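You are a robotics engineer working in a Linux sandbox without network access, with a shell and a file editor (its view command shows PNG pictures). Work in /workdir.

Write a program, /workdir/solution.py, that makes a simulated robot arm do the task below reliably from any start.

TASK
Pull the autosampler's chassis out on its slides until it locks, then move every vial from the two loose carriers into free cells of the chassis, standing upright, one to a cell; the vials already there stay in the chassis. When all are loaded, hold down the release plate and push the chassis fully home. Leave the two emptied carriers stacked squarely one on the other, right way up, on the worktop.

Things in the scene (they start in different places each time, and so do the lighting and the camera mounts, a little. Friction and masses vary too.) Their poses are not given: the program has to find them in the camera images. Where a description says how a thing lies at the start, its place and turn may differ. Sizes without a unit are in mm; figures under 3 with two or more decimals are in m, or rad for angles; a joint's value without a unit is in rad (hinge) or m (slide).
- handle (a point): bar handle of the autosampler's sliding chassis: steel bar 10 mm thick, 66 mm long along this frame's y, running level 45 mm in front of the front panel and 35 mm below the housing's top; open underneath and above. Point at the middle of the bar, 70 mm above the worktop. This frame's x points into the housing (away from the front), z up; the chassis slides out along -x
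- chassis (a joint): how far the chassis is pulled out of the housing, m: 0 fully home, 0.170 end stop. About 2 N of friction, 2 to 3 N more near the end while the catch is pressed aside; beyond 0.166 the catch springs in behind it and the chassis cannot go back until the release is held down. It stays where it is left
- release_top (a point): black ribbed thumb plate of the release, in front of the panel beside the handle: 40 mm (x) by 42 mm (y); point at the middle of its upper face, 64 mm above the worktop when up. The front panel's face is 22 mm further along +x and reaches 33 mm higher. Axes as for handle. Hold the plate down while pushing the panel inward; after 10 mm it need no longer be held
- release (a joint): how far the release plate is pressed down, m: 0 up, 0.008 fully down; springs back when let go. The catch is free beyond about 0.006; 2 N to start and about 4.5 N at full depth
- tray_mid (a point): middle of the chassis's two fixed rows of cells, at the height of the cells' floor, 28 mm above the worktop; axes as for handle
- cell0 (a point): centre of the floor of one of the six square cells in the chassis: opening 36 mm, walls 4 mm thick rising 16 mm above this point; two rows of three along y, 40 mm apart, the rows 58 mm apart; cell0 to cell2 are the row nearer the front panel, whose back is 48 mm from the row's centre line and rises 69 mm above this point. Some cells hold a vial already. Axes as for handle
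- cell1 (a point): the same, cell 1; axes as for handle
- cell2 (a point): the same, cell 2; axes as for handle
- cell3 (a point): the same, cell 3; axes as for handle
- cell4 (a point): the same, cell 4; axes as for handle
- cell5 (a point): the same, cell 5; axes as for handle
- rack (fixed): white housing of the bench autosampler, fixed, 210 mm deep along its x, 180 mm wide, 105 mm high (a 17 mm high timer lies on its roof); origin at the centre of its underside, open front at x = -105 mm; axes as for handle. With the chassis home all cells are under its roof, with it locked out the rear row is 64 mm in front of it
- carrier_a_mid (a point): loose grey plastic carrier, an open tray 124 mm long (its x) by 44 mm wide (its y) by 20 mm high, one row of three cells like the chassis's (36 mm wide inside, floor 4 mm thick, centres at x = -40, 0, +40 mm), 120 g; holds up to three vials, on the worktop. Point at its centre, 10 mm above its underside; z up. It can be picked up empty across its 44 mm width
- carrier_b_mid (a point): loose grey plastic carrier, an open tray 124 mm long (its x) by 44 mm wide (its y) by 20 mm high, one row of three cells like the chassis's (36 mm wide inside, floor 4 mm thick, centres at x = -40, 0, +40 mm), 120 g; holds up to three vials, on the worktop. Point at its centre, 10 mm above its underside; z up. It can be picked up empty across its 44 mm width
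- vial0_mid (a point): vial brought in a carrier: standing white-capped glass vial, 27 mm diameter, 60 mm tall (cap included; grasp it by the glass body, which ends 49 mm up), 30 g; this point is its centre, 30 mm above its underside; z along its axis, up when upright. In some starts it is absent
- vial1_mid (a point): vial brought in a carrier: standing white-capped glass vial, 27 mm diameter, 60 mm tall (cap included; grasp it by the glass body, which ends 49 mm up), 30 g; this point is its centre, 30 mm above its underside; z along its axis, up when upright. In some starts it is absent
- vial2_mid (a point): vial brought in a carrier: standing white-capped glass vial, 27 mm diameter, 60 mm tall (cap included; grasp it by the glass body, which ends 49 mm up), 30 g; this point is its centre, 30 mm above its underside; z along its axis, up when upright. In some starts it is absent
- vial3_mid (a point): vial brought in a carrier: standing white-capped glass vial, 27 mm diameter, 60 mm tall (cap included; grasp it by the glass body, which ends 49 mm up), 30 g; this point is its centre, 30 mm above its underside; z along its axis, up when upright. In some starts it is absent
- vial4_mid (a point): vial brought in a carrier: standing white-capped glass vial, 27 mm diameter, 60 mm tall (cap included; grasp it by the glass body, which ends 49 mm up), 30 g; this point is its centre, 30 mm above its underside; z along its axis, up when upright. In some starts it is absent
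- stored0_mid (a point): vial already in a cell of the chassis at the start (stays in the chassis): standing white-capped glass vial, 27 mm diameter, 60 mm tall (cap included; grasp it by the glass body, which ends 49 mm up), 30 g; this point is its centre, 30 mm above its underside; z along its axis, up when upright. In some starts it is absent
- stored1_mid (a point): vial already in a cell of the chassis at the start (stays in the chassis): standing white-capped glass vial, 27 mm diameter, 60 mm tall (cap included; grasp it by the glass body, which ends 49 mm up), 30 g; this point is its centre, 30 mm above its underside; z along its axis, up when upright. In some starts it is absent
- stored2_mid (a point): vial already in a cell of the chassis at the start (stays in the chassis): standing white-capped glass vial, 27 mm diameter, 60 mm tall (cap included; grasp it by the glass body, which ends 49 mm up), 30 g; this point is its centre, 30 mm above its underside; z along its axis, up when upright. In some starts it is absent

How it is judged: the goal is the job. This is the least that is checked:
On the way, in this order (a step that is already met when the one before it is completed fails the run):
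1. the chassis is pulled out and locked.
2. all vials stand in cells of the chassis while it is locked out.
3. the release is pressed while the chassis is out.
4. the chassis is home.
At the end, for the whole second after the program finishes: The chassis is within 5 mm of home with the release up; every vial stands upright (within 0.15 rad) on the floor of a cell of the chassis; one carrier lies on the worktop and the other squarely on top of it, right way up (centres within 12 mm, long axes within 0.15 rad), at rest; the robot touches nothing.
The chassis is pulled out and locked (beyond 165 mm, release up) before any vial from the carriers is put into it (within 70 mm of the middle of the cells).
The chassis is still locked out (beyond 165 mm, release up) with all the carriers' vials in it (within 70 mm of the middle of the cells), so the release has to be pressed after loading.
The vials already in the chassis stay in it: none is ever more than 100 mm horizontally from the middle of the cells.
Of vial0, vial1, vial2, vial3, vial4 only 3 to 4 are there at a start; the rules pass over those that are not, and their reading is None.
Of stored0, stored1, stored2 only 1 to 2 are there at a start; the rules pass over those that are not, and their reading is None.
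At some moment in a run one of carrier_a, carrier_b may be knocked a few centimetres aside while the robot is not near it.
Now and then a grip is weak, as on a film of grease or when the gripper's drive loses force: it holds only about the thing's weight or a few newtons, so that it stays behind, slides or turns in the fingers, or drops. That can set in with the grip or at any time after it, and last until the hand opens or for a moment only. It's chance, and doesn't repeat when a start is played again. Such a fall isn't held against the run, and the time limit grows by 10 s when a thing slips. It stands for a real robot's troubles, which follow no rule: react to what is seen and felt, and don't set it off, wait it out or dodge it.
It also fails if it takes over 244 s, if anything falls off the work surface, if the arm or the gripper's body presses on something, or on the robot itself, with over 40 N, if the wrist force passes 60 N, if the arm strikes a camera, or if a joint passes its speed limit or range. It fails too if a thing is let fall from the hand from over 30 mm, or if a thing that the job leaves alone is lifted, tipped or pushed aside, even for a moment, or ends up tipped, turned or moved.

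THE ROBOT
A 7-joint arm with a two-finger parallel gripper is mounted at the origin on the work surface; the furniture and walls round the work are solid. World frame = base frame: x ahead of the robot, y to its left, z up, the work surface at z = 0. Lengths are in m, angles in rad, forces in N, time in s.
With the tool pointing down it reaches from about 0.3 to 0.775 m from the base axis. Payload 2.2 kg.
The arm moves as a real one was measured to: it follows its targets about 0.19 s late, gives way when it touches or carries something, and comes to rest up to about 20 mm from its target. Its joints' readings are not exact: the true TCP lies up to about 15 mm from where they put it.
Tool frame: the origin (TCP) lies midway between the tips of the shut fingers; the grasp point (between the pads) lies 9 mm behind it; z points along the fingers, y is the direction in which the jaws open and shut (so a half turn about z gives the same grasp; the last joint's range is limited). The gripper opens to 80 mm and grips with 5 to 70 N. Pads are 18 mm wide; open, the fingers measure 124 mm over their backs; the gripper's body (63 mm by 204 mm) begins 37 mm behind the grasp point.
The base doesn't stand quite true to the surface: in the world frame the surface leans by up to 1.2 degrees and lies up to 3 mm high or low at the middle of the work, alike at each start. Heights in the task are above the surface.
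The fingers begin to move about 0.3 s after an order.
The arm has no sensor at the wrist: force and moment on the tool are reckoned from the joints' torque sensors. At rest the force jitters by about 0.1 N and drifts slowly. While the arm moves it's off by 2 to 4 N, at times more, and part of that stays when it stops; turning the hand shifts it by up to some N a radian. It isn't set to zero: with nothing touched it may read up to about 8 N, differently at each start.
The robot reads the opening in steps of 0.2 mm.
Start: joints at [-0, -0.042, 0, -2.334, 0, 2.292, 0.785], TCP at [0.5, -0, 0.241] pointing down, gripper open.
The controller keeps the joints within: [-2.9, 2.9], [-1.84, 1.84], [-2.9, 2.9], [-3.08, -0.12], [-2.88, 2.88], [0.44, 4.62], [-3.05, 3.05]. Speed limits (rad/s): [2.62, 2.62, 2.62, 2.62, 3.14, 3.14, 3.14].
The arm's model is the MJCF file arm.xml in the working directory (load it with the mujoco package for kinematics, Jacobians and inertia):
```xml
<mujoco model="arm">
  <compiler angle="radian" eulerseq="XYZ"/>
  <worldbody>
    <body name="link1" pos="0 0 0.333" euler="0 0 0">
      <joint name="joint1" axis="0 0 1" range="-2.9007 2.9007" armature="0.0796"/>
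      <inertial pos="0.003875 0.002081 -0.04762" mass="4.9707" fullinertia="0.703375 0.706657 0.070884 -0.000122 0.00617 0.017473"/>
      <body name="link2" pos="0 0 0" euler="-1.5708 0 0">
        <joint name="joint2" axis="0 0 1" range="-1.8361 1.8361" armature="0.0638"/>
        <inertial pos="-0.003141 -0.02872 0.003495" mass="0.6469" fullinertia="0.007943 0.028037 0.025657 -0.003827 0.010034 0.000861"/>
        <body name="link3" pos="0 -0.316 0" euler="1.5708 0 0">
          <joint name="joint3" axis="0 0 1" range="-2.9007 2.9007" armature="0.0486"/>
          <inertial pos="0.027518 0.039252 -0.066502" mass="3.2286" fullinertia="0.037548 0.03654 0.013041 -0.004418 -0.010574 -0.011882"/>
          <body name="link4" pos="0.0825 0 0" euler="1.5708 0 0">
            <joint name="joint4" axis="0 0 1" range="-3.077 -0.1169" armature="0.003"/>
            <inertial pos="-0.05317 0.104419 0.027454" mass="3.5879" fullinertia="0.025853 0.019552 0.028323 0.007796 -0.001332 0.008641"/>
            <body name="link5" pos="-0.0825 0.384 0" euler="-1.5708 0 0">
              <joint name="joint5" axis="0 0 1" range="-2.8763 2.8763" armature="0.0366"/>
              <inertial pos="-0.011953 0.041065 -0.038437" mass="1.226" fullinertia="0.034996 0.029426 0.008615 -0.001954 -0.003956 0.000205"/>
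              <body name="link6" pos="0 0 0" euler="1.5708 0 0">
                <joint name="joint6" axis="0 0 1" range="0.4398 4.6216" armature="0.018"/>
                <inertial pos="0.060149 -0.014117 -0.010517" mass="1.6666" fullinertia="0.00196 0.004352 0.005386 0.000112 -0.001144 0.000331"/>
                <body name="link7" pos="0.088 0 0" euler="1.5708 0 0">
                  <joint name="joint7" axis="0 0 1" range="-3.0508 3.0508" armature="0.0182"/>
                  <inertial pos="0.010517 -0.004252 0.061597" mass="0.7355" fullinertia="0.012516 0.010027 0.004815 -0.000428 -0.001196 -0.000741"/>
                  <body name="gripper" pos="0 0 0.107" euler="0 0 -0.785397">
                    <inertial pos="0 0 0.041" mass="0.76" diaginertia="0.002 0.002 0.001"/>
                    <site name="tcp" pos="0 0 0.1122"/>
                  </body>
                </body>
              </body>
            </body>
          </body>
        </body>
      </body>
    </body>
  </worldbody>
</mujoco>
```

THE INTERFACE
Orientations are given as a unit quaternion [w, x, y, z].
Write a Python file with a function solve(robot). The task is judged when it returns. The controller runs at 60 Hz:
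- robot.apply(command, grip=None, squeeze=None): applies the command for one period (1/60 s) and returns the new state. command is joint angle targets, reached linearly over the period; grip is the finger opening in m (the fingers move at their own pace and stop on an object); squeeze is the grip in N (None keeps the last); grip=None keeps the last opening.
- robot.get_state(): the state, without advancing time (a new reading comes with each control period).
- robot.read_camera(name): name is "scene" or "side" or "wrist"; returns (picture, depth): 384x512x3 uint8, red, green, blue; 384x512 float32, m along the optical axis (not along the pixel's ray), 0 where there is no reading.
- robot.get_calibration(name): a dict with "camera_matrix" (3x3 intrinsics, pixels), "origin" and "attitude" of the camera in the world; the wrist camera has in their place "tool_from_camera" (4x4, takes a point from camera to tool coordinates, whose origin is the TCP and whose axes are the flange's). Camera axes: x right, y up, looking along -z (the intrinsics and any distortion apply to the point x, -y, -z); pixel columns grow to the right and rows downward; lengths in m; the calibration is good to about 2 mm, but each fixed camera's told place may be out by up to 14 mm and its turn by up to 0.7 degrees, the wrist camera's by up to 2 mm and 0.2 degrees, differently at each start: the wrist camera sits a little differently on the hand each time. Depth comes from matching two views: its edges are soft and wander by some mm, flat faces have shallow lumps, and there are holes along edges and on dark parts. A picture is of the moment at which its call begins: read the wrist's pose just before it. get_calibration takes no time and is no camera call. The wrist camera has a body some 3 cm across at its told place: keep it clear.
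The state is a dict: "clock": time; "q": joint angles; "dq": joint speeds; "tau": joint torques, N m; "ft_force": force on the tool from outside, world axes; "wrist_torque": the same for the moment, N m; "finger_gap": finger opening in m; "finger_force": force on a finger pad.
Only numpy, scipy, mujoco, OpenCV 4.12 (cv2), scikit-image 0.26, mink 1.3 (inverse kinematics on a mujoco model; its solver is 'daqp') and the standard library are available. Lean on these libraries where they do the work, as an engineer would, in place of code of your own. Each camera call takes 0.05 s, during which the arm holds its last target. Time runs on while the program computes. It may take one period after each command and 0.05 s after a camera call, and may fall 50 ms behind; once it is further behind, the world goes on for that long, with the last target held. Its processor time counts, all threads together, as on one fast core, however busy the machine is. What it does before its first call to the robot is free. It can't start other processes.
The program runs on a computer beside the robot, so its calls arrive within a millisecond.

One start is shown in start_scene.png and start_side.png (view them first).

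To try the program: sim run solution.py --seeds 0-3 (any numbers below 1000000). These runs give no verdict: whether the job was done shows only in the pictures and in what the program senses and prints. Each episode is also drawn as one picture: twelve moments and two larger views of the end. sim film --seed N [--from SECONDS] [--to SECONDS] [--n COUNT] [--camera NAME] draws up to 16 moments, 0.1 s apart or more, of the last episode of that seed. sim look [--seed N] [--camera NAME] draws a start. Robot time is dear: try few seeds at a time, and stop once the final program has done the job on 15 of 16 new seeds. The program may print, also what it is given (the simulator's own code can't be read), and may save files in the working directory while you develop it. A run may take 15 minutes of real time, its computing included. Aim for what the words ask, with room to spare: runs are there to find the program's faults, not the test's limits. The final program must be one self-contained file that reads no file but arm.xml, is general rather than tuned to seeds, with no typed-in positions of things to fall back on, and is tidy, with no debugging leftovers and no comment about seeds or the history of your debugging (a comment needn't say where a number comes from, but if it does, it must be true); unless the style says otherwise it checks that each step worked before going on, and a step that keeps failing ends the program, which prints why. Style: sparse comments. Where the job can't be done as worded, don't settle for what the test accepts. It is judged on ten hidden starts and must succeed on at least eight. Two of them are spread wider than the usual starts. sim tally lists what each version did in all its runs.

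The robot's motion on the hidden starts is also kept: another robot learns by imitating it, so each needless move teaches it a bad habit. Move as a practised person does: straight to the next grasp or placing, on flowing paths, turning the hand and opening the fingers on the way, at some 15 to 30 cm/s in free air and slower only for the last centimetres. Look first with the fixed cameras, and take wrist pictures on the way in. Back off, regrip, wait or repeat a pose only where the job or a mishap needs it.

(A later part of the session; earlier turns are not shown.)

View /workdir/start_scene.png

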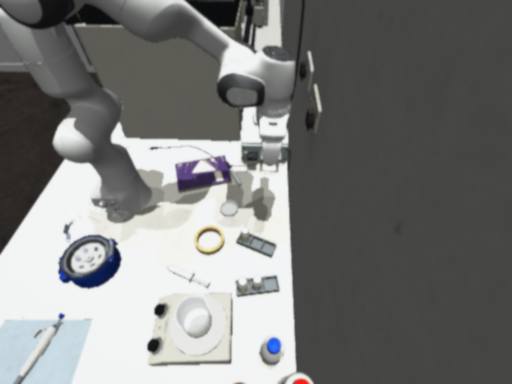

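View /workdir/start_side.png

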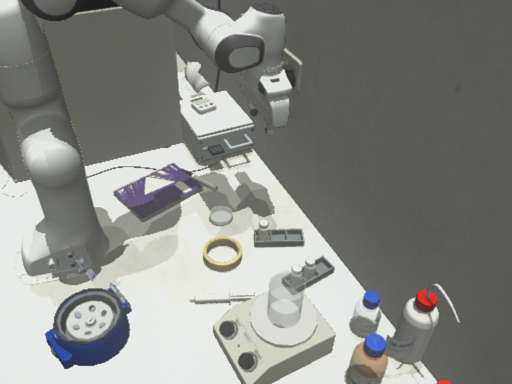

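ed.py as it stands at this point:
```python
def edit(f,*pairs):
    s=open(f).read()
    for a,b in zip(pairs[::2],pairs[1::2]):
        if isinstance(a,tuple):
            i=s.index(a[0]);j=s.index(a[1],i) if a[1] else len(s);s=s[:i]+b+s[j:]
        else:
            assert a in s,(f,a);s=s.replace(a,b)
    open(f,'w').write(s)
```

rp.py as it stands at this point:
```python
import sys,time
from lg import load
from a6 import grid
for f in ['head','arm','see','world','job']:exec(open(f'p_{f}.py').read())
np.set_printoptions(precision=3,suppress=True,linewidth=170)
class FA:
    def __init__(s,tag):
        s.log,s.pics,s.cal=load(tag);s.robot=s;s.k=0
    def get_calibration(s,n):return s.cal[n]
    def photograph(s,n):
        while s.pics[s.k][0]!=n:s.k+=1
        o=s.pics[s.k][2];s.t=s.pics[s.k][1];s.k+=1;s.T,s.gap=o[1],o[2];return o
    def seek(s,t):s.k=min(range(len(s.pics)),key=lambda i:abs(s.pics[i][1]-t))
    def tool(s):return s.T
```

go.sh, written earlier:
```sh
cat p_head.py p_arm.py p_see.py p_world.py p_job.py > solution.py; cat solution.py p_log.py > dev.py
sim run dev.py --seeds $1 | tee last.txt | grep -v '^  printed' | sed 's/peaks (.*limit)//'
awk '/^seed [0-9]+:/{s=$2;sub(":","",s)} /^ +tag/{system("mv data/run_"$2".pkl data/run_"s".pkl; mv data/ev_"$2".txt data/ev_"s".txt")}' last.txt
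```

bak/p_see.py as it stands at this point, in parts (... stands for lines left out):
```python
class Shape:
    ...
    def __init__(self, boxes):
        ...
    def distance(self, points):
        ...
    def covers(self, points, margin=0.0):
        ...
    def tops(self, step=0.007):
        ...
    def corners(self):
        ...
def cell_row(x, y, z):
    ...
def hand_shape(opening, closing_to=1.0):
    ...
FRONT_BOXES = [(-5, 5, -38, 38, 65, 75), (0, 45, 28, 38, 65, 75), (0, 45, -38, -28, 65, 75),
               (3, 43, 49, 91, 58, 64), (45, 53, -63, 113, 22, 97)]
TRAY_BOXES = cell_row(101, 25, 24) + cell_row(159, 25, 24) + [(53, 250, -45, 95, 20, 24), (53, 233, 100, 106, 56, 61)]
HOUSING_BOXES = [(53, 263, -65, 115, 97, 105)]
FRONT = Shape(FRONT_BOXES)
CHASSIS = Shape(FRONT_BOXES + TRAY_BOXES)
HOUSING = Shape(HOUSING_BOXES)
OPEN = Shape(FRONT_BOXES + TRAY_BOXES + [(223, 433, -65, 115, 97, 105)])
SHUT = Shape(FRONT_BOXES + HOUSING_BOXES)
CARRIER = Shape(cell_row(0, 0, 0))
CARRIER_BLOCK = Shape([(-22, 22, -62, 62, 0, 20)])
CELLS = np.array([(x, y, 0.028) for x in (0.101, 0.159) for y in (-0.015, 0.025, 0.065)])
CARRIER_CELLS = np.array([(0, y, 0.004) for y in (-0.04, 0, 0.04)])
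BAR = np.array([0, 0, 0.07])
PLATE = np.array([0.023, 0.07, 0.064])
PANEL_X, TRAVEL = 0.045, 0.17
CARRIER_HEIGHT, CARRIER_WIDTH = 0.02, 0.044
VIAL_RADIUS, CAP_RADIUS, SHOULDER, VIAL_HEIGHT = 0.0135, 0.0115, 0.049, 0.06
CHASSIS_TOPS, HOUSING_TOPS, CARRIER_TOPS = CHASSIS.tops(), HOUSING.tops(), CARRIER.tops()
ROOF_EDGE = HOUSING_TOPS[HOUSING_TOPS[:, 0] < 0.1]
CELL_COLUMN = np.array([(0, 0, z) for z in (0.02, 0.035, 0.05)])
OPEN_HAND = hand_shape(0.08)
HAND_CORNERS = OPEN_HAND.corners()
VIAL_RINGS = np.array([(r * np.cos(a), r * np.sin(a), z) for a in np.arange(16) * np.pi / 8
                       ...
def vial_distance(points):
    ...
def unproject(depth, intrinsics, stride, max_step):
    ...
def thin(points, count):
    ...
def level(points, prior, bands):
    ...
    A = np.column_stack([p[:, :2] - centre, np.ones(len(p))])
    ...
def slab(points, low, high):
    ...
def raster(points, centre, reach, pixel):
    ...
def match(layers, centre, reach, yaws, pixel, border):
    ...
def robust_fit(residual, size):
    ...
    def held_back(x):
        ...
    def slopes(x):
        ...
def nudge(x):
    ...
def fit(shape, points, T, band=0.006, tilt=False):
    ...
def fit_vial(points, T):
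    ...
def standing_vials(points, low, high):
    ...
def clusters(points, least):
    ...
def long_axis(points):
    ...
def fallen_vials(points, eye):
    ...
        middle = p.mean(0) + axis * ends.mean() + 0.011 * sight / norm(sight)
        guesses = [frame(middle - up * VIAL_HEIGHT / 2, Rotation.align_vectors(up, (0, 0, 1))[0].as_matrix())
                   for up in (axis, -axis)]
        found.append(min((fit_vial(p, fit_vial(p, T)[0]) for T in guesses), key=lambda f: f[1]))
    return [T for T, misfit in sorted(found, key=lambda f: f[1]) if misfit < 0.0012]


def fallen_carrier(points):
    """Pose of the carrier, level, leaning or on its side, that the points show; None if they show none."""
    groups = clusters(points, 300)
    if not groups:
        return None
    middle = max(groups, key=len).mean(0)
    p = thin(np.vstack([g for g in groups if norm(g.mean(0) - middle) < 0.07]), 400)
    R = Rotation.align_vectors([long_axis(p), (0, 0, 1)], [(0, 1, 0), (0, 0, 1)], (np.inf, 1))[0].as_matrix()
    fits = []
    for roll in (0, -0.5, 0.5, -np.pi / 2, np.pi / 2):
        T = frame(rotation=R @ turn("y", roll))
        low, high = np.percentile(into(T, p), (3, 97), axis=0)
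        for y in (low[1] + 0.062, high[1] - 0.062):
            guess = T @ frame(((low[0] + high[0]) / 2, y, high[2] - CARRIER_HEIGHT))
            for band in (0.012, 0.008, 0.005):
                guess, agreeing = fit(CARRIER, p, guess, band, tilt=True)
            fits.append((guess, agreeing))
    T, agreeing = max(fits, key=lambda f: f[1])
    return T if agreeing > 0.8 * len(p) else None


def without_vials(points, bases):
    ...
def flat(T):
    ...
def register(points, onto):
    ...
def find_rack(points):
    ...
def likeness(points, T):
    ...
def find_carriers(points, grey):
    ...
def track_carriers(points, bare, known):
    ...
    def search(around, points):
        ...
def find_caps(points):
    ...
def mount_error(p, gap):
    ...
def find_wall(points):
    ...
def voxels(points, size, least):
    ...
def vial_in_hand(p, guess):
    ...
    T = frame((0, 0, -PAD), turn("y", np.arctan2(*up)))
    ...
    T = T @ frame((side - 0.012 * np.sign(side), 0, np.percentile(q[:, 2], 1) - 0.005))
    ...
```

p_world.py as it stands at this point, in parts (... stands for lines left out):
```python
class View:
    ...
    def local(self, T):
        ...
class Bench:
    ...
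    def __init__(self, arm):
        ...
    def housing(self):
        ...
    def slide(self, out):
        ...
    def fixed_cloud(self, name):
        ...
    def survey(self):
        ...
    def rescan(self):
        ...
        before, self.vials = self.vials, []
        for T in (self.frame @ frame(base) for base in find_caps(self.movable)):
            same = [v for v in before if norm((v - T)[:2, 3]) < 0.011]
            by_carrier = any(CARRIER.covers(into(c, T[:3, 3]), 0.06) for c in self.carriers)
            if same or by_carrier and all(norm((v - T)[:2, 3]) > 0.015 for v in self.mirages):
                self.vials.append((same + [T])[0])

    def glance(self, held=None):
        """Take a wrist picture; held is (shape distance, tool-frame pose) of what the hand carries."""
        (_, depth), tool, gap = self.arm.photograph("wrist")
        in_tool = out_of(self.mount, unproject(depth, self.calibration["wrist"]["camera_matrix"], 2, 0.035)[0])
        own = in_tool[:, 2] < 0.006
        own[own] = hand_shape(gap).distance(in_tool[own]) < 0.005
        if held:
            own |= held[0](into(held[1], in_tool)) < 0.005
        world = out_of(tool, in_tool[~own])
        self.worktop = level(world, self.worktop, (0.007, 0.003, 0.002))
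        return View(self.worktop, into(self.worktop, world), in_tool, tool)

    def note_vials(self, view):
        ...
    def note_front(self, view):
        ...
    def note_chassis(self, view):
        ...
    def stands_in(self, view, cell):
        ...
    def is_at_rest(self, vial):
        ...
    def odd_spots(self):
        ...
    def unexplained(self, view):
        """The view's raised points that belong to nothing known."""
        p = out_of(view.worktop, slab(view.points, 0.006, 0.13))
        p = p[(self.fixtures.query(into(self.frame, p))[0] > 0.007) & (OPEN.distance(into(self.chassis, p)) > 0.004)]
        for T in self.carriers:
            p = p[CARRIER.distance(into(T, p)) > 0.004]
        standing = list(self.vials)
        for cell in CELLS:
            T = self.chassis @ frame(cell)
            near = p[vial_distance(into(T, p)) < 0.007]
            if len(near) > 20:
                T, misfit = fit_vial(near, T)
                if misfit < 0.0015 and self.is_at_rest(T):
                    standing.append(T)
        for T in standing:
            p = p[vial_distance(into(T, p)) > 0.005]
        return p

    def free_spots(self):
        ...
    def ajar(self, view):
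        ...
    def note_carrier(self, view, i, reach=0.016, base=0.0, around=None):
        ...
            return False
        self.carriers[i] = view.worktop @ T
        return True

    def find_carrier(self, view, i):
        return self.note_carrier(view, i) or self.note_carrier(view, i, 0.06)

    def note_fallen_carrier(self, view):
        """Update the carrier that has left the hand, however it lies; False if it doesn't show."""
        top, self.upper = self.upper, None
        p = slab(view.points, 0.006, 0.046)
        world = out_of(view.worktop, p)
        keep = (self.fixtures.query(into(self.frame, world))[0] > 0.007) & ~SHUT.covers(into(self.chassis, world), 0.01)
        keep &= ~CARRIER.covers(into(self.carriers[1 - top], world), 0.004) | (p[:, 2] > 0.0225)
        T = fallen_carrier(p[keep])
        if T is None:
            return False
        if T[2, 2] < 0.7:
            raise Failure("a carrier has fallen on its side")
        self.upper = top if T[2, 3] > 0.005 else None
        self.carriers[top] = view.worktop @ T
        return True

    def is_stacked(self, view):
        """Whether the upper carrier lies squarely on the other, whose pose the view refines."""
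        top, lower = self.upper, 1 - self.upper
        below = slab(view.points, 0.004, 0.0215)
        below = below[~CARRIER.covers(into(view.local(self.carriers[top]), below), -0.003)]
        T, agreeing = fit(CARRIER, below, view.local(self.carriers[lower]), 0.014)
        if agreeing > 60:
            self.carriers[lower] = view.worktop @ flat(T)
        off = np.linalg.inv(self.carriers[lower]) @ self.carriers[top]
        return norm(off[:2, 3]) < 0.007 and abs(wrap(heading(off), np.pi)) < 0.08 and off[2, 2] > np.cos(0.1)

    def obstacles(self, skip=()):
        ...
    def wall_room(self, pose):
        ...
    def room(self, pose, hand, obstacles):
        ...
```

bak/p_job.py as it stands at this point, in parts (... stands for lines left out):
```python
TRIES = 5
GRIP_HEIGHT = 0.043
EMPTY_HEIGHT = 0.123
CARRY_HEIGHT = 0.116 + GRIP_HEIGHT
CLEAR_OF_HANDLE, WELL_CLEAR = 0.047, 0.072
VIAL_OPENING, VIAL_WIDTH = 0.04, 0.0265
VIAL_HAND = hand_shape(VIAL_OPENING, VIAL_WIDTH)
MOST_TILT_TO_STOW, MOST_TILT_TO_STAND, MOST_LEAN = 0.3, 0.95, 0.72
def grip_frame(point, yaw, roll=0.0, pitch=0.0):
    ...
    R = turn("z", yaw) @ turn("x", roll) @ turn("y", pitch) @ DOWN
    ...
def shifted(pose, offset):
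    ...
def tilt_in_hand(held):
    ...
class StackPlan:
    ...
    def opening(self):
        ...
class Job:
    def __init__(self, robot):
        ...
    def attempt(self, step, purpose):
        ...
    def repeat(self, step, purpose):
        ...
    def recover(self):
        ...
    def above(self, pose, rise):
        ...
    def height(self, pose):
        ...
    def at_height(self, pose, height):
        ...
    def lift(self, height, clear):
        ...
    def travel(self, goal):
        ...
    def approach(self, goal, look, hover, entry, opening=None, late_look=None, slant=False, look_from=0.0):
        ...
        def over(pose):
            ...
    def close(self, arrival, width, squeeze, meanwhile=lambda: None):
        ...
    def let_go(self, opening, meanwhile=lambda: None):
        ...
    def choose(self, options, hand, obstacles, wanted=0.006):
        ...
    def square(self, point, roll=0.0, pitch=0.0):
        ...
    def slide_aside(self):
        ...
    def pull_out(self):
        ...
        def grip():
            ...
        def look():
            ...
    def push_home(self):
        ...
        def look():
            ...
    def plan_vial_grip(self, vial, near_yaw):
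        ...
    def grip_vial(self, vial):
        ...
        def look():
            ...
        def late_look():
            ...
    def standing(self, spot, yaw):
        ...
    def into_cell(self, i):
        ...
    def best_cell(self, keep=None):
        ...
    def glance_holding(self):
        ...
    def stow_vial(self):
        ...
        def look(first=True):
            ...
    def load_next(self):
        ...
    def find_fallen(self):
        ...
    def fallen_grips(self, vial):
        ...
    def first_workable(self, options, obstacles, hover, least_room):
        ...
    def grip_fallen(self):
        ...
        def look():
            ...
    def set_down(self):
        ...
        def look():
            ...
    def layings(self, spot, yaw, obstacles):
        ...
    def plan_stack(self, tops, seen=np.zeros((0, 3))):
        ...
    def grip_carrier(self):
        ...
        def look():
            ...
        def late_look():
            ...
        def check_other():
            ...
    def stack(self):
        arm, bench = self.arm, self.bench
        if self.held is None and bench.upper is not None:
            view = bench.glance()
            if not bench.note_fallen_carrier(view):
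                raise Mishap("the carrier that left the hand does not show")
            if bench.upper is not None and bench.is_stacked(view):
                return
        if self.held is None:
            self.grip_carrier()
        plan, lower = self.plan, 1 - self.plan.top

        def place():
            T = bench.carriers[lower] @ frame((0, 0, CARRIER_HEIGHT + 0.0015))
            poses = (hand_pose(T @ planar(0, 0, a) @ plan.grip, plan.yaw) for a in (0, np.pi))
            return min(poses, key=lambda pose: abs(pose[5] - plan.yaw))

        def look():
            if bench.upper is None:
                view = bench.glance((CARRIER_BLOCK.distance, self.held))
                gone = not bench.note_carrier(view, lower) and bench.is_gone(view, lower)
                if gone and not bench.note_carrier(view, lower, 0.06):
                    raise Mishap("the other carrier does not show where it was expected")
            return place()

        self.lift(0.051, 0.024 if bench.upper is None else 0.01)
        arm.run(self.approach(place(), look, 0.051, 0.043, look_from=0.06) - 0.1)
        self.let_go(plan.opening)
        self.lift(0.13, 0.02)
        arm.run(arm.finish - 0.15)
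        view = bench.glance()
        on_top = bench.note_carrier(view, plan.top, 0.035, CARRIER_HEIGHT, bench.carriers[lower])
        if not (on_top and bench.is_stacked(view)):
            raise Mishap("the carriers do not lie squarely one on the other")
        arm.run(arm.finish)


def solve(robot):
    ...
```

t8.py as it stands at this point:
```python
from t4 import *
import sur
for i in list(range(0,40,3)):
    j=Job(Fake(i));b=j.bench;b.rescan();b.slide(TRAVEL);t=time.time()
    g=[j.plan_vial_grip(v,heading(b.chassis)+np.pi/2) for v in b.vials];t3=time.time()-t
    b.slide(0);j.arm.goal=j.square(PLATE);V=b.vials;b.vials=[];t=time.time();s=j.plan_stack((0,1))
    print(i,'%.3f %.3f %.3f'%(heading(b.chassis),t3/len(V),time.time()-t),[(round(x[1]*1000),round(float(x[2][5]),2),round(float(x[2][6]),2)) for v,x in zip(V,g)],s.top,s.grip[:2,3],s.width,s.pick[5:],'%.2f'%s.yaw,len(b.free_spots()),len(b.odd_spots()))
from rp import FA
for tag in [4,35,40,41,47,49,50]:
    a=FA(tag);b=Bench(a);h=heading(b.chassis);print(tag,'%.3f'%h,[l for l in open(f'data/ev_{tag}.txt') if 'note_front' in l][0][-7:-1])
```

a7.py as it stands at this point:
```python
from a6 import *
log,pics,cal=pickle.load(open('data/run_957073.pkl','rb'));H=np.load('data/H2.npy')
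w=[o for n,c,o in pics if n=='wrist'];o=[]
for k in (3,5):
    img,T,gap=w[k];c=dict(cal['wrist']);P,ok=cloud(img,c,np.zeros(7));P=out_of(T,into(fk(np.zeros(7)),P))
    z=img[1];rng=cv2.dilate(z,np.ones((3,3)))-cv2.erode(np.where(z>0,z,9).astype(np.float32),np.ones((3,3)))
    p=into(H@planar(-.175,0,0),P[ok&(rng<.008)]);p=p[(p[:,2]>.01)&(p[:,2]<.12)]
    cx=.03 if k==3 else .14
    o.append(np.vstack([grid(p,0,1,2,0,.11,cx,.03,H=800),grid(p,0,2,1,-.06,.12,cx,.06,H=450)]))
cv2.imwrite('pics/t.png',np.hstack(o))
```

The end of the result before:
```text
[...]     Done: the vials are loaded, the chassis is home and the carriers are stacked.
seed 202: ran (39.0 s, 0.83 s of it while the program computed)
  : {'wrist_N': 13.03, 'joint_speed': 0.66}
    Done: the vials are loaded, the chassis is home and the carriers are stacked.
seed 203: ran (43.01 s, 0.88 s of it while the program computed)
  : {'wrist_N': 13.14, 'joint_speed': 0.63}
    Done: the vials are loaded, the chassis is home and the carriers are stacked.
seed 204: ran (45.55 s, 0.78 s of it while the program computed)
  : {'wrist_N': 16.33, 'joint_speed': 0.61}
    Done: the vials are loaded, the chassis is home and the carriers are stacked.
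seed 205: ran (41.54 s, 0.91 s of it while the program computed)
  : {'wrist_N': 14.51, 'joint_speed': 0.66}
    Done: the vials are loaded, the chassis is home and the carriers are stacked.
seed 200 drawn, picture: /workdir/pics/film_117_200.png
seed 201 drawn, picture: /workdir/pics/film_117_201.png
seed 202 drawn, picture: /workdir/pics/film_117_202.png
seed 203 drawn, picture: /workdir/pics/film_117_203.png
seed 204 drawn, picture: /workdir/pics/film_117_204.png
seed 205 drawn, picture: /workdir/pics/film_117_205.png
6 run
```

```bash
cd /workdir && sim run solution.py --seeds 206-210 | sed 's/peaks (.*limit)//' | grep -v '^  printed'
```

```text
seed 206: ran (41.73 s, 0.93 s of it while the program computed)
  : {'wrist_N': 13.06, 'joint_speed': 0.63}
    Done: the vials are loaded, the chassis is home and the carriers are stacked.
seed 207: ran (47.13 s, 0.91 s of it while the program computed)
  : {'wrist_N': 12.67, 'joint_speed': 0.62}
    Done: the vials are loaded, the chassis is home and the carriers are stacked.
seed 208: ran (44.95 s, 1.95 s of it while the program computed)
  : {'wrist_N': 12.57, 'joint_speed': 0.62}
    34.6 s, trying to stack the carriers: the carriers do not lie squarely one on the other
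    39.3 s, trying to stack the carriers: the carriers do not lie squarely one on the other
    40.3 s, trying to stack the carriers: the carrier that left the hand does not show
    41.1 s, trying to stack the carriers: the carrier does not show where it was expected
    42.6 s, trying to stack the carriers: the carrier does not show where it was expected
    Stopped: could not stack the carriers in 5 tries
seed 209: ran (45.33 s, 0.9 s of it while the program computed)
  : {'wrist_N': 18.78, 'joint_speed': 0.62}
    Done: the vials are loaded, the chassis is home and the carriers are stacked.
seed 210: ran (36.21 s, 0.88 s of it while the program computed)
  : {'wrist_N': 12.94, 'joint_speed': 0.62}
    Done: the vials are loaded, the chassis is home and the carriers are stacked.
seed 206 drawn, picture: /workdir/pics/film_122_206.png
seed 207 drawn, picture: /workdir/pics/film_122_207.png
seed 208 drawn, picture: /workdir/pics/film_122_208.png
seed 209 drawn, picture: /workdir/pics/film_122_209.png
seed 210 drawn, picture: /workdir/pics/film_122_210.png
5 run
```

```bash
cd /workdir && sim film --seed 208 --from 30 --to 41 --n 16 --camera wrist; bash go.sh 208; awk '$1>27' data/ev_208.txt | cut -c1-200; python lg.py 208 29 46
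```

View /workdir/pics/film_122_208.png

```text
picture: /workdir/pics/part_6_208.png
seed 208: ran (36.07 s, 1.02 s of it while the program computed)
  : {'wrist_N': 11.99, 'joint_speed': 0.62}
    tag 882837
     34.68 is_stacked        4ms !!! True[0.7, 1.3, 18.6] -0.001
    Done: the vials are loaded, the chassis is home and the carriers are stacked.
seed 208 drawn, picture: /workdir/pics/film_123_208.png
1 run
 28.32 rescan           88ms carriers [392.7, -303.4, 9.3] 1.850 [492.0, -151.2, 7.9] 2.082 vials 
 28.81 glance           22ms 
 28.88 plan_stack       76ms (1, array([ 0.   , -0.02 ,  0.008]), 0.004, array([ 0.5089, -0.141 ,  0.0251, -0.0241, -0.028 ,  2.0823,  0.    ]))
 30.46 glance           16ms 
 30.52 note_carrier     20ms True1[493.3, -152.3, 8.0] 2.080
 30.52 note_carrier      8ms False0[392.7, -303.4, 9.3] 1.850
 30.52 note_carrier     31ms False0[392.7, -303.4, 9.3] 1.850
 30.52 plan_stack       56ms (1, array([ 0.   , -0.02 ,  0.008]), 0.004, array([ 0.5102, -0.1421,  0.0253, -0.0235, -0.0316,  2.0798,  0.    ]))
 31.17 glance           14ms 
 31.23 note_carrier     20ms True1[492.1, -152.3, 7.8] 2.080
 31.77 rescan           72ms carriers [392.7, -303.4, 9.3] 1.850 [492.1, -152.3, 7.8] 2.080 vials 
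 31.23 close           192ms None gap 0.0037 f 35.0 lag [-0.0, 0.2, 0.4]
 32.97 glance           24ms 
 33.03 note_carrier      4ms False0[392.7, -303.4, 9.3] 1.850
 33.03 note_carrier     20ms False0[392.7, -303.4, 9.3] 1.850
 34.62 glance           16ms 
 34.68 note_carrier     36ms True1[390.7, -302.8, 27.9] 1.848
 34.68 is_stacked        4ms !!! True[0.7, 1.3, 18.6] -0.001
```

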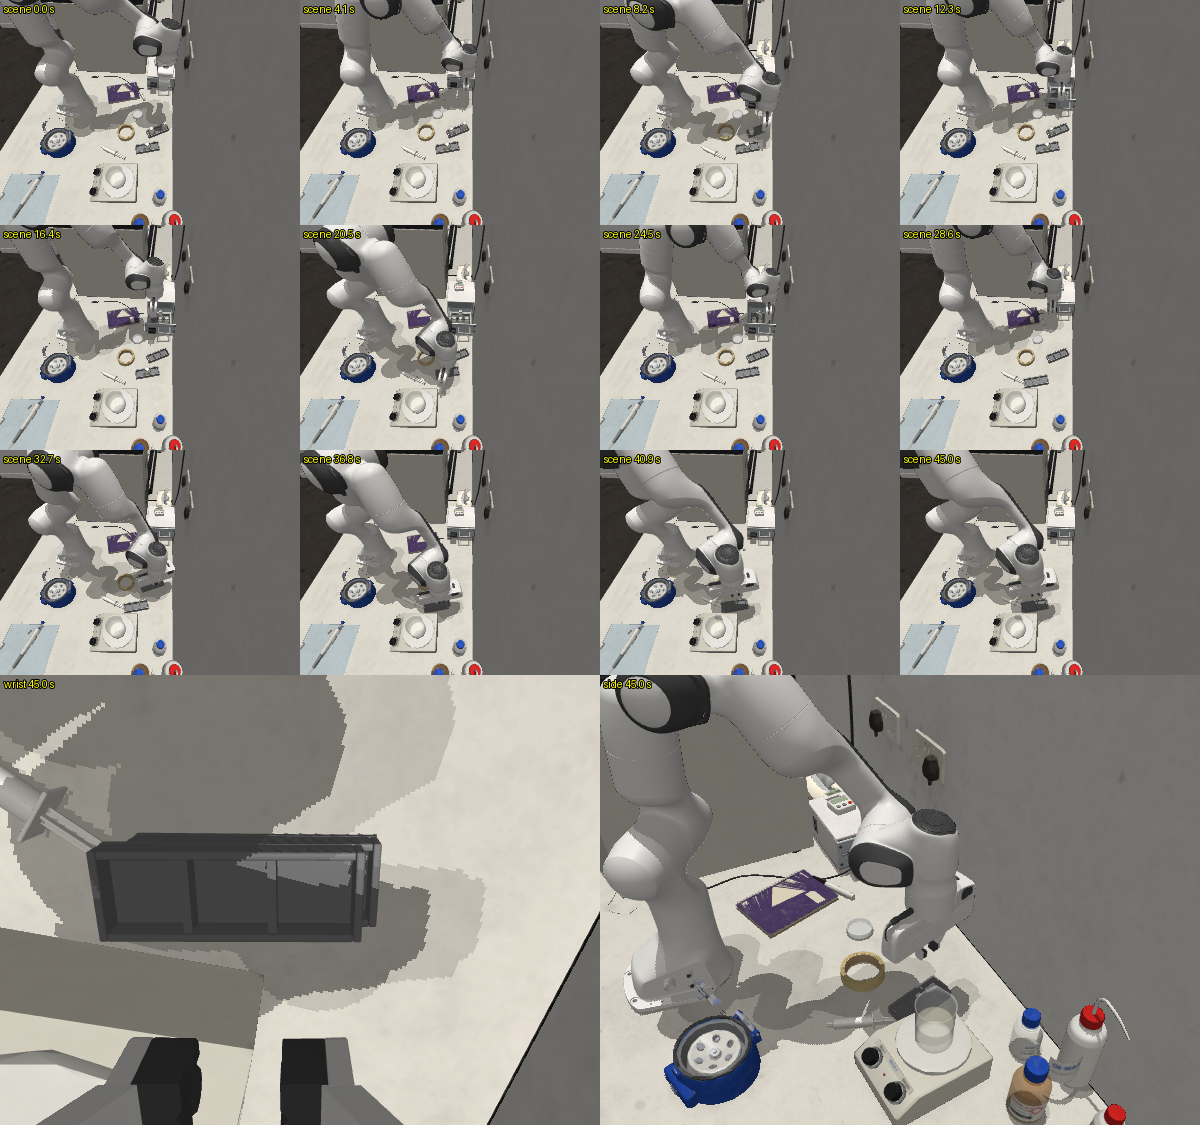

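View /workdir/pics/part_6_208.png

View /workdir/pics/w.png

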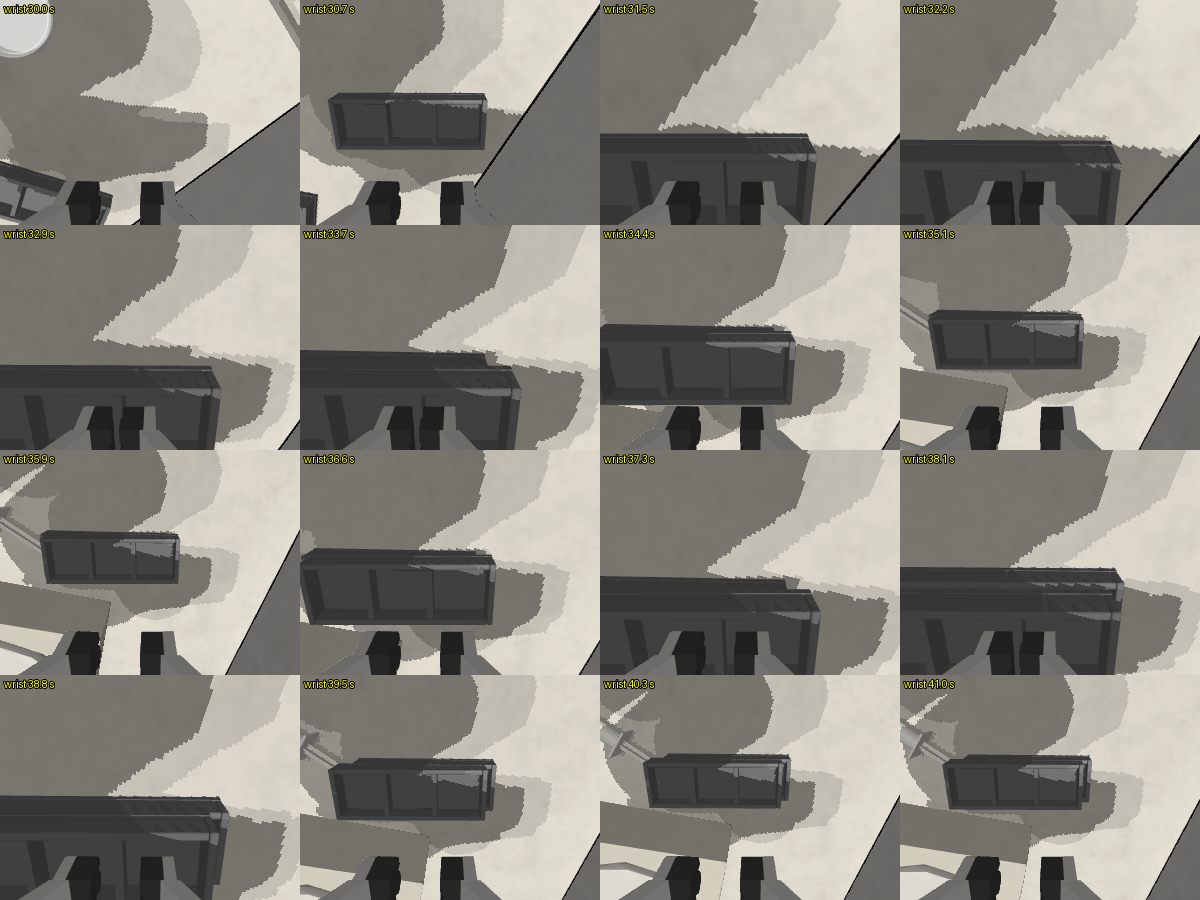

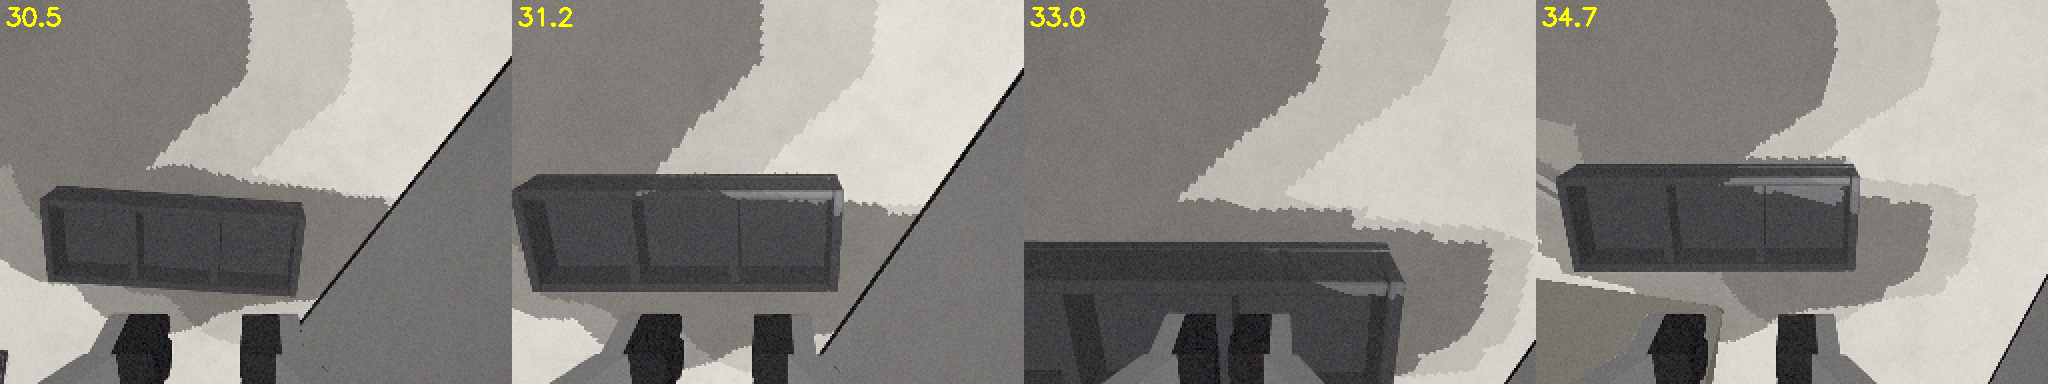

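```bash
cd /workdir && python - <<'E'
from ed import edit
edit('p_see.py',"def fallen_carrier",'''def fit_covered_carrier(points, T, top):
    """Refine the pose T of a carrier under the one at top, from what shows of it and of the worktop round it."""
    p = into(T, points)
    p = thin(p[CARRIER.covers(p, 0.016) & ~CARRIER.covers(into(top, points), -0.003)], 1200)
    bare, walls = slab(p, -0.004, 0.002), slab(p, 0.004, 0.0215)

    def residual(x):
        moved = nudge((x[0], x[1], 0, x[2]))
        overlap = np.min(CARRIER_BLOCK.high[0, :2] - np.abs(into(moved, bare)[:, :2]), axis=1)
        return np.r_[CARRIER.distance(into(moved, walls)), np.maximum(overlap - 0.001, 0)]

    x = robust_fit(residual, 3).x
    return T @ nudge((x[0], x[1], 0, x[2]))


def fallen_carrier''')
edit('p_world.py',
("        below = slab(view.points, 0.004, 0.0215)","        off = np.linalg.inv(self.carriers[lower])"),
'''        points = view.points[CARRIER.covers(into(view.local(self.carriers[lower]), view.points), 0.016)]
        points = points[(points[:, 2] < 0.002) | ~self.is_fixture(out_of(view.worktop, points))]
        T = fit_covered_carrier(points, view.local(self.carriers[lower]), view.local(self.carriers[top]))
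        self.carriers[lower] = view.worktop @ T
''',
"    def glance(",'''    def is_fixture(self, points):
        return self.fixtures.query(into(self.frame, points), distance_upper_bound=0.007)[0] < 0.007

    def glance(''',
"p = p[(self.fixtures.query(into(self.frame, p))[0] > 0.007) & (OPEN","p = p[~self.is_fixture(p) & (OPEN",
"keep = (self.fixtures.query(into(self.frame, world))[0] > 0.007) & ~SHUT","keep = ~self.is_fixture(world) & ~SHUT",
"    def note_fallen_carrier(",'''    def note_upper(self, view):
        return self.note_carrier(view, self.upper, 0.035, CARRIER_HEIGHT, self.carriers[1 - self.upper])

    def note_fallen_carrier(''')
edit('p_see.py',"    p = thin(p[CARRIER.covers(p, 0.016) & ~CARRIER.covers(into(top, points), -0.003)], 1200)","    p = thin(p[~CARRIER.covers(into(top, points), -0.003)], 1200)")
edit('p_job.py',"            if not bench.note_fallen_carrier(view):","            if not (bench.note_upper(view) or bench.note_fallen_carrier(view)):",
'''        on_top = bench.note_carrier(view, plan.top, 0.035, CARRIER_HEIGHT, bench.carriers[lower])
        if not (on_top and bench''','''        if not (bench.note_upper(view) and bench''')
E
cat > t61.py <<'E'
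from rp import *
import re
for tag,t,low in [(208,34.68,(392.7,-303.4,1.85)),(40,43.06,(458.7,-357,1.416)),(40,46.83,(458.7,-357,1.416)),(41,36.48,(453.9,-290.4,1.558)),(41,43.33,(451.9,-290.7,1.556)),(21,44.1,None),(104,33.65,None),(105,43.83,None),(49,46.7,None)]:
    fa=FA(tag);b=Bench(fa);fa.seek(t)
    if low is None:
        fa.k=len(fa.pics)-1
        m=[re.search(r'True\d\[(.*?)\] (-?\d\.\d{3})',l) for l in open(f'data/ev_{tag}.txt') if 'note_carrier' in l and 'True' in l][-1];low=(*eval(m[1])[:2],float(m[2]))
    v=b.glance();out=[]
    for d in [(0,0),(8,0),(-8,0),(0,8),(0,-8),(0,13),(0,-13)]:
        L=b.frame@planar(*into(b.frame,(low[0]/1e3,low[1]/1e3,.008))[:2],low[2])@frame((d[0]/1e3,d[1]/1e3,0))
        b.carriers=[L,L.copy()];b.upper=1;r=b.note_upper(v)
        if not r:b.note_fallen_carrier(v)
        t0=time.time();s=b.is_stacked(v);t0=time.time()-t0
        off=np.linalg.inv(b.carriers[1])@b.carriers[0];out.append('%d%d(%.1f %.1f %.2f)'%(r,s,*off[:2,3]*1e3,wrap(heading(off),np.pi)))
    print(tag,t,*out,'%.0fms'%(t0*1e3))
E
python t61.py
```

```text
208 34.68 11(-1.9 -0.8 0.00) 11(-2.3 3.4 0.01) 10(-20.8 2.3 0.00) 10(-2.9 18.6 0.01) 10(-2.4 -7.8 -0.01) 10(-3.0 18.8 0.02) 10(-2.2 -7.6 -0.01) 11ms
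40 43.06 10(2.1 2.4 0.17) 10(3.1 3.0 0.18) 10(1.8 3.0 0.17) 10(1.6 5.7 0.17) 10(1.2 5.6 0.16) 10(1.3 5.9 0.17) 10(1.8 2.2 0.16) 15ms
40 46.83 11(2.2 2.4 -0.00) 11(2.1 1.4 0.06) 10(-7.8 1.7 -0.03) 10(-6.8 3.9 0.01) 10(2.7 -8.4 -0.00) 11(1.5 4.0 0.05) 10(0.2 -19.0 0.04) 11ms
41 36.48 00(20.6 -0.4 -0.03) 00(10.7 -0.4 -0.00) 00(22.8 -0.5 -0.01) 00(20.2 -3.9 -0.00) 00(15.4 -1.2 -0.05) 00(14.4 -3.2 0.04) 00(20.7 0.8 -0.00) 20ms
41 43.33 11(-4.8 -4.0 -0.01) 11(2.1 -2.0 -0.03) 11(-5.4 -3.6 0.01) 11(2.2 2.1 0.00) 10(2.8 -13.4 0.05) 11(1.6 2.1 -0.00) 10(-4.7 -13.4 -0.00) 10ms
21 44.1 11(-3.0 0.9 -0.03) 11(-2.9 2.4 -0.03) 11(-3.9 1.6 0.04) 11(-2.1 1.7 -0.00) 11(-3.0 0.3 -0.03) 11(-2.1 6.5 -0.00) 11(-3.0 -5.0 -0.03) 11ms
104 33.65 11(0.8 3.0 -0.02) 11(2.3 2.9 -0.01) 11(-2.1 3.0 -0.04) 10(-6.3 4.7 -0.07) 11(1.0 3.0 -0.01) 11(1.6 6.4 -0.00) 11(0.6 2.7 -0.02) 12ms
105 43.83 10(-6.9 2.5 -0.07) 11(3.2 1.4 -0.01) 10(-7.0 2.4 -0.06) 11(0.9 3.5 -0.00) 11(1.2 3.4 -0.01) 11(-1.8 3.6 0.01) 11(-6.1 2.7 -0.03) 11ms
49 46.7 11(-2.2 -5.0 0.02) 11(-2.1 -4.7 0.02) 11(-2.0 -5.1 0.02) 11(-1.7 -5.3 0.01) 10(-2.1 -6.7 0.02) 10(-2.4 14.2 0.01) 11(-2.2 -5.8 0.02) 11ms
```

```bash
cd /workdir && cat > t62.py <<'E'
from rp import *
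import re
ims=[]
for tag,t,low in [(208,34.68,(392.7,-303.4,1.85)),(40,43.06,(458.7,-357,1.416)),(40,46.83,(458.7,-357,1.416)),(41,43.33,(451.9,-290.7,1.556)),(21,44.1,None),(104,33.65,None),(105,43.83,None),(49,46.7,None)]:
    fa=FA(tag);b=Bench(fa);fa.seek(t)
    if low is None:
        fa.k=len(fa.pics)-1
        m=[re.search(r'True\d\[(.*?)\] (-?\d\.\d{3})',l) for l in open(f'data/ev_{tag}.txt') if 'note_carrier' in l and 'True' in l][-1];low=(*eval(m[1])[:2],float(m[2]))
    v=b.glance()
    L=b.frame@planar(*into(b.frame,(low[0]/1e3,low[1]/1e3,.008))[:2],low[2]);b.carriers=[L,L.copy()];b.upper=1;b.note_upper(v)
    p=into(v.local(b.carriers[1]),v.points);im=np.full((800,440,3),255,np.uint8)
    cv2.rectangle(im,(220-88,400-248),(220+88,400+248),(0,0,0),1)
    for x,y,z in p[np.argsort(p[:,2])]:
        c=(200,200,200) if z<.002 else (255,200,0) if z<.004 else (255,0,0) if z<.017 else (0,0,255) if z<.0215 else (0,200,0)
        cv2.circle(im,(int(220+x*4000),int(400-y*4000)),1,c,-1)
    cv2.putText(im,str(tag),(5,25),0,.8,(0,0,0),2);ims.append(im)
cv2.imwrite('pics/t.png',np.vstack([np.hstack(ims[:4]),np.hstack(ims[4:])]))
E
python t62.py
```

View /workdir/pics/t.png

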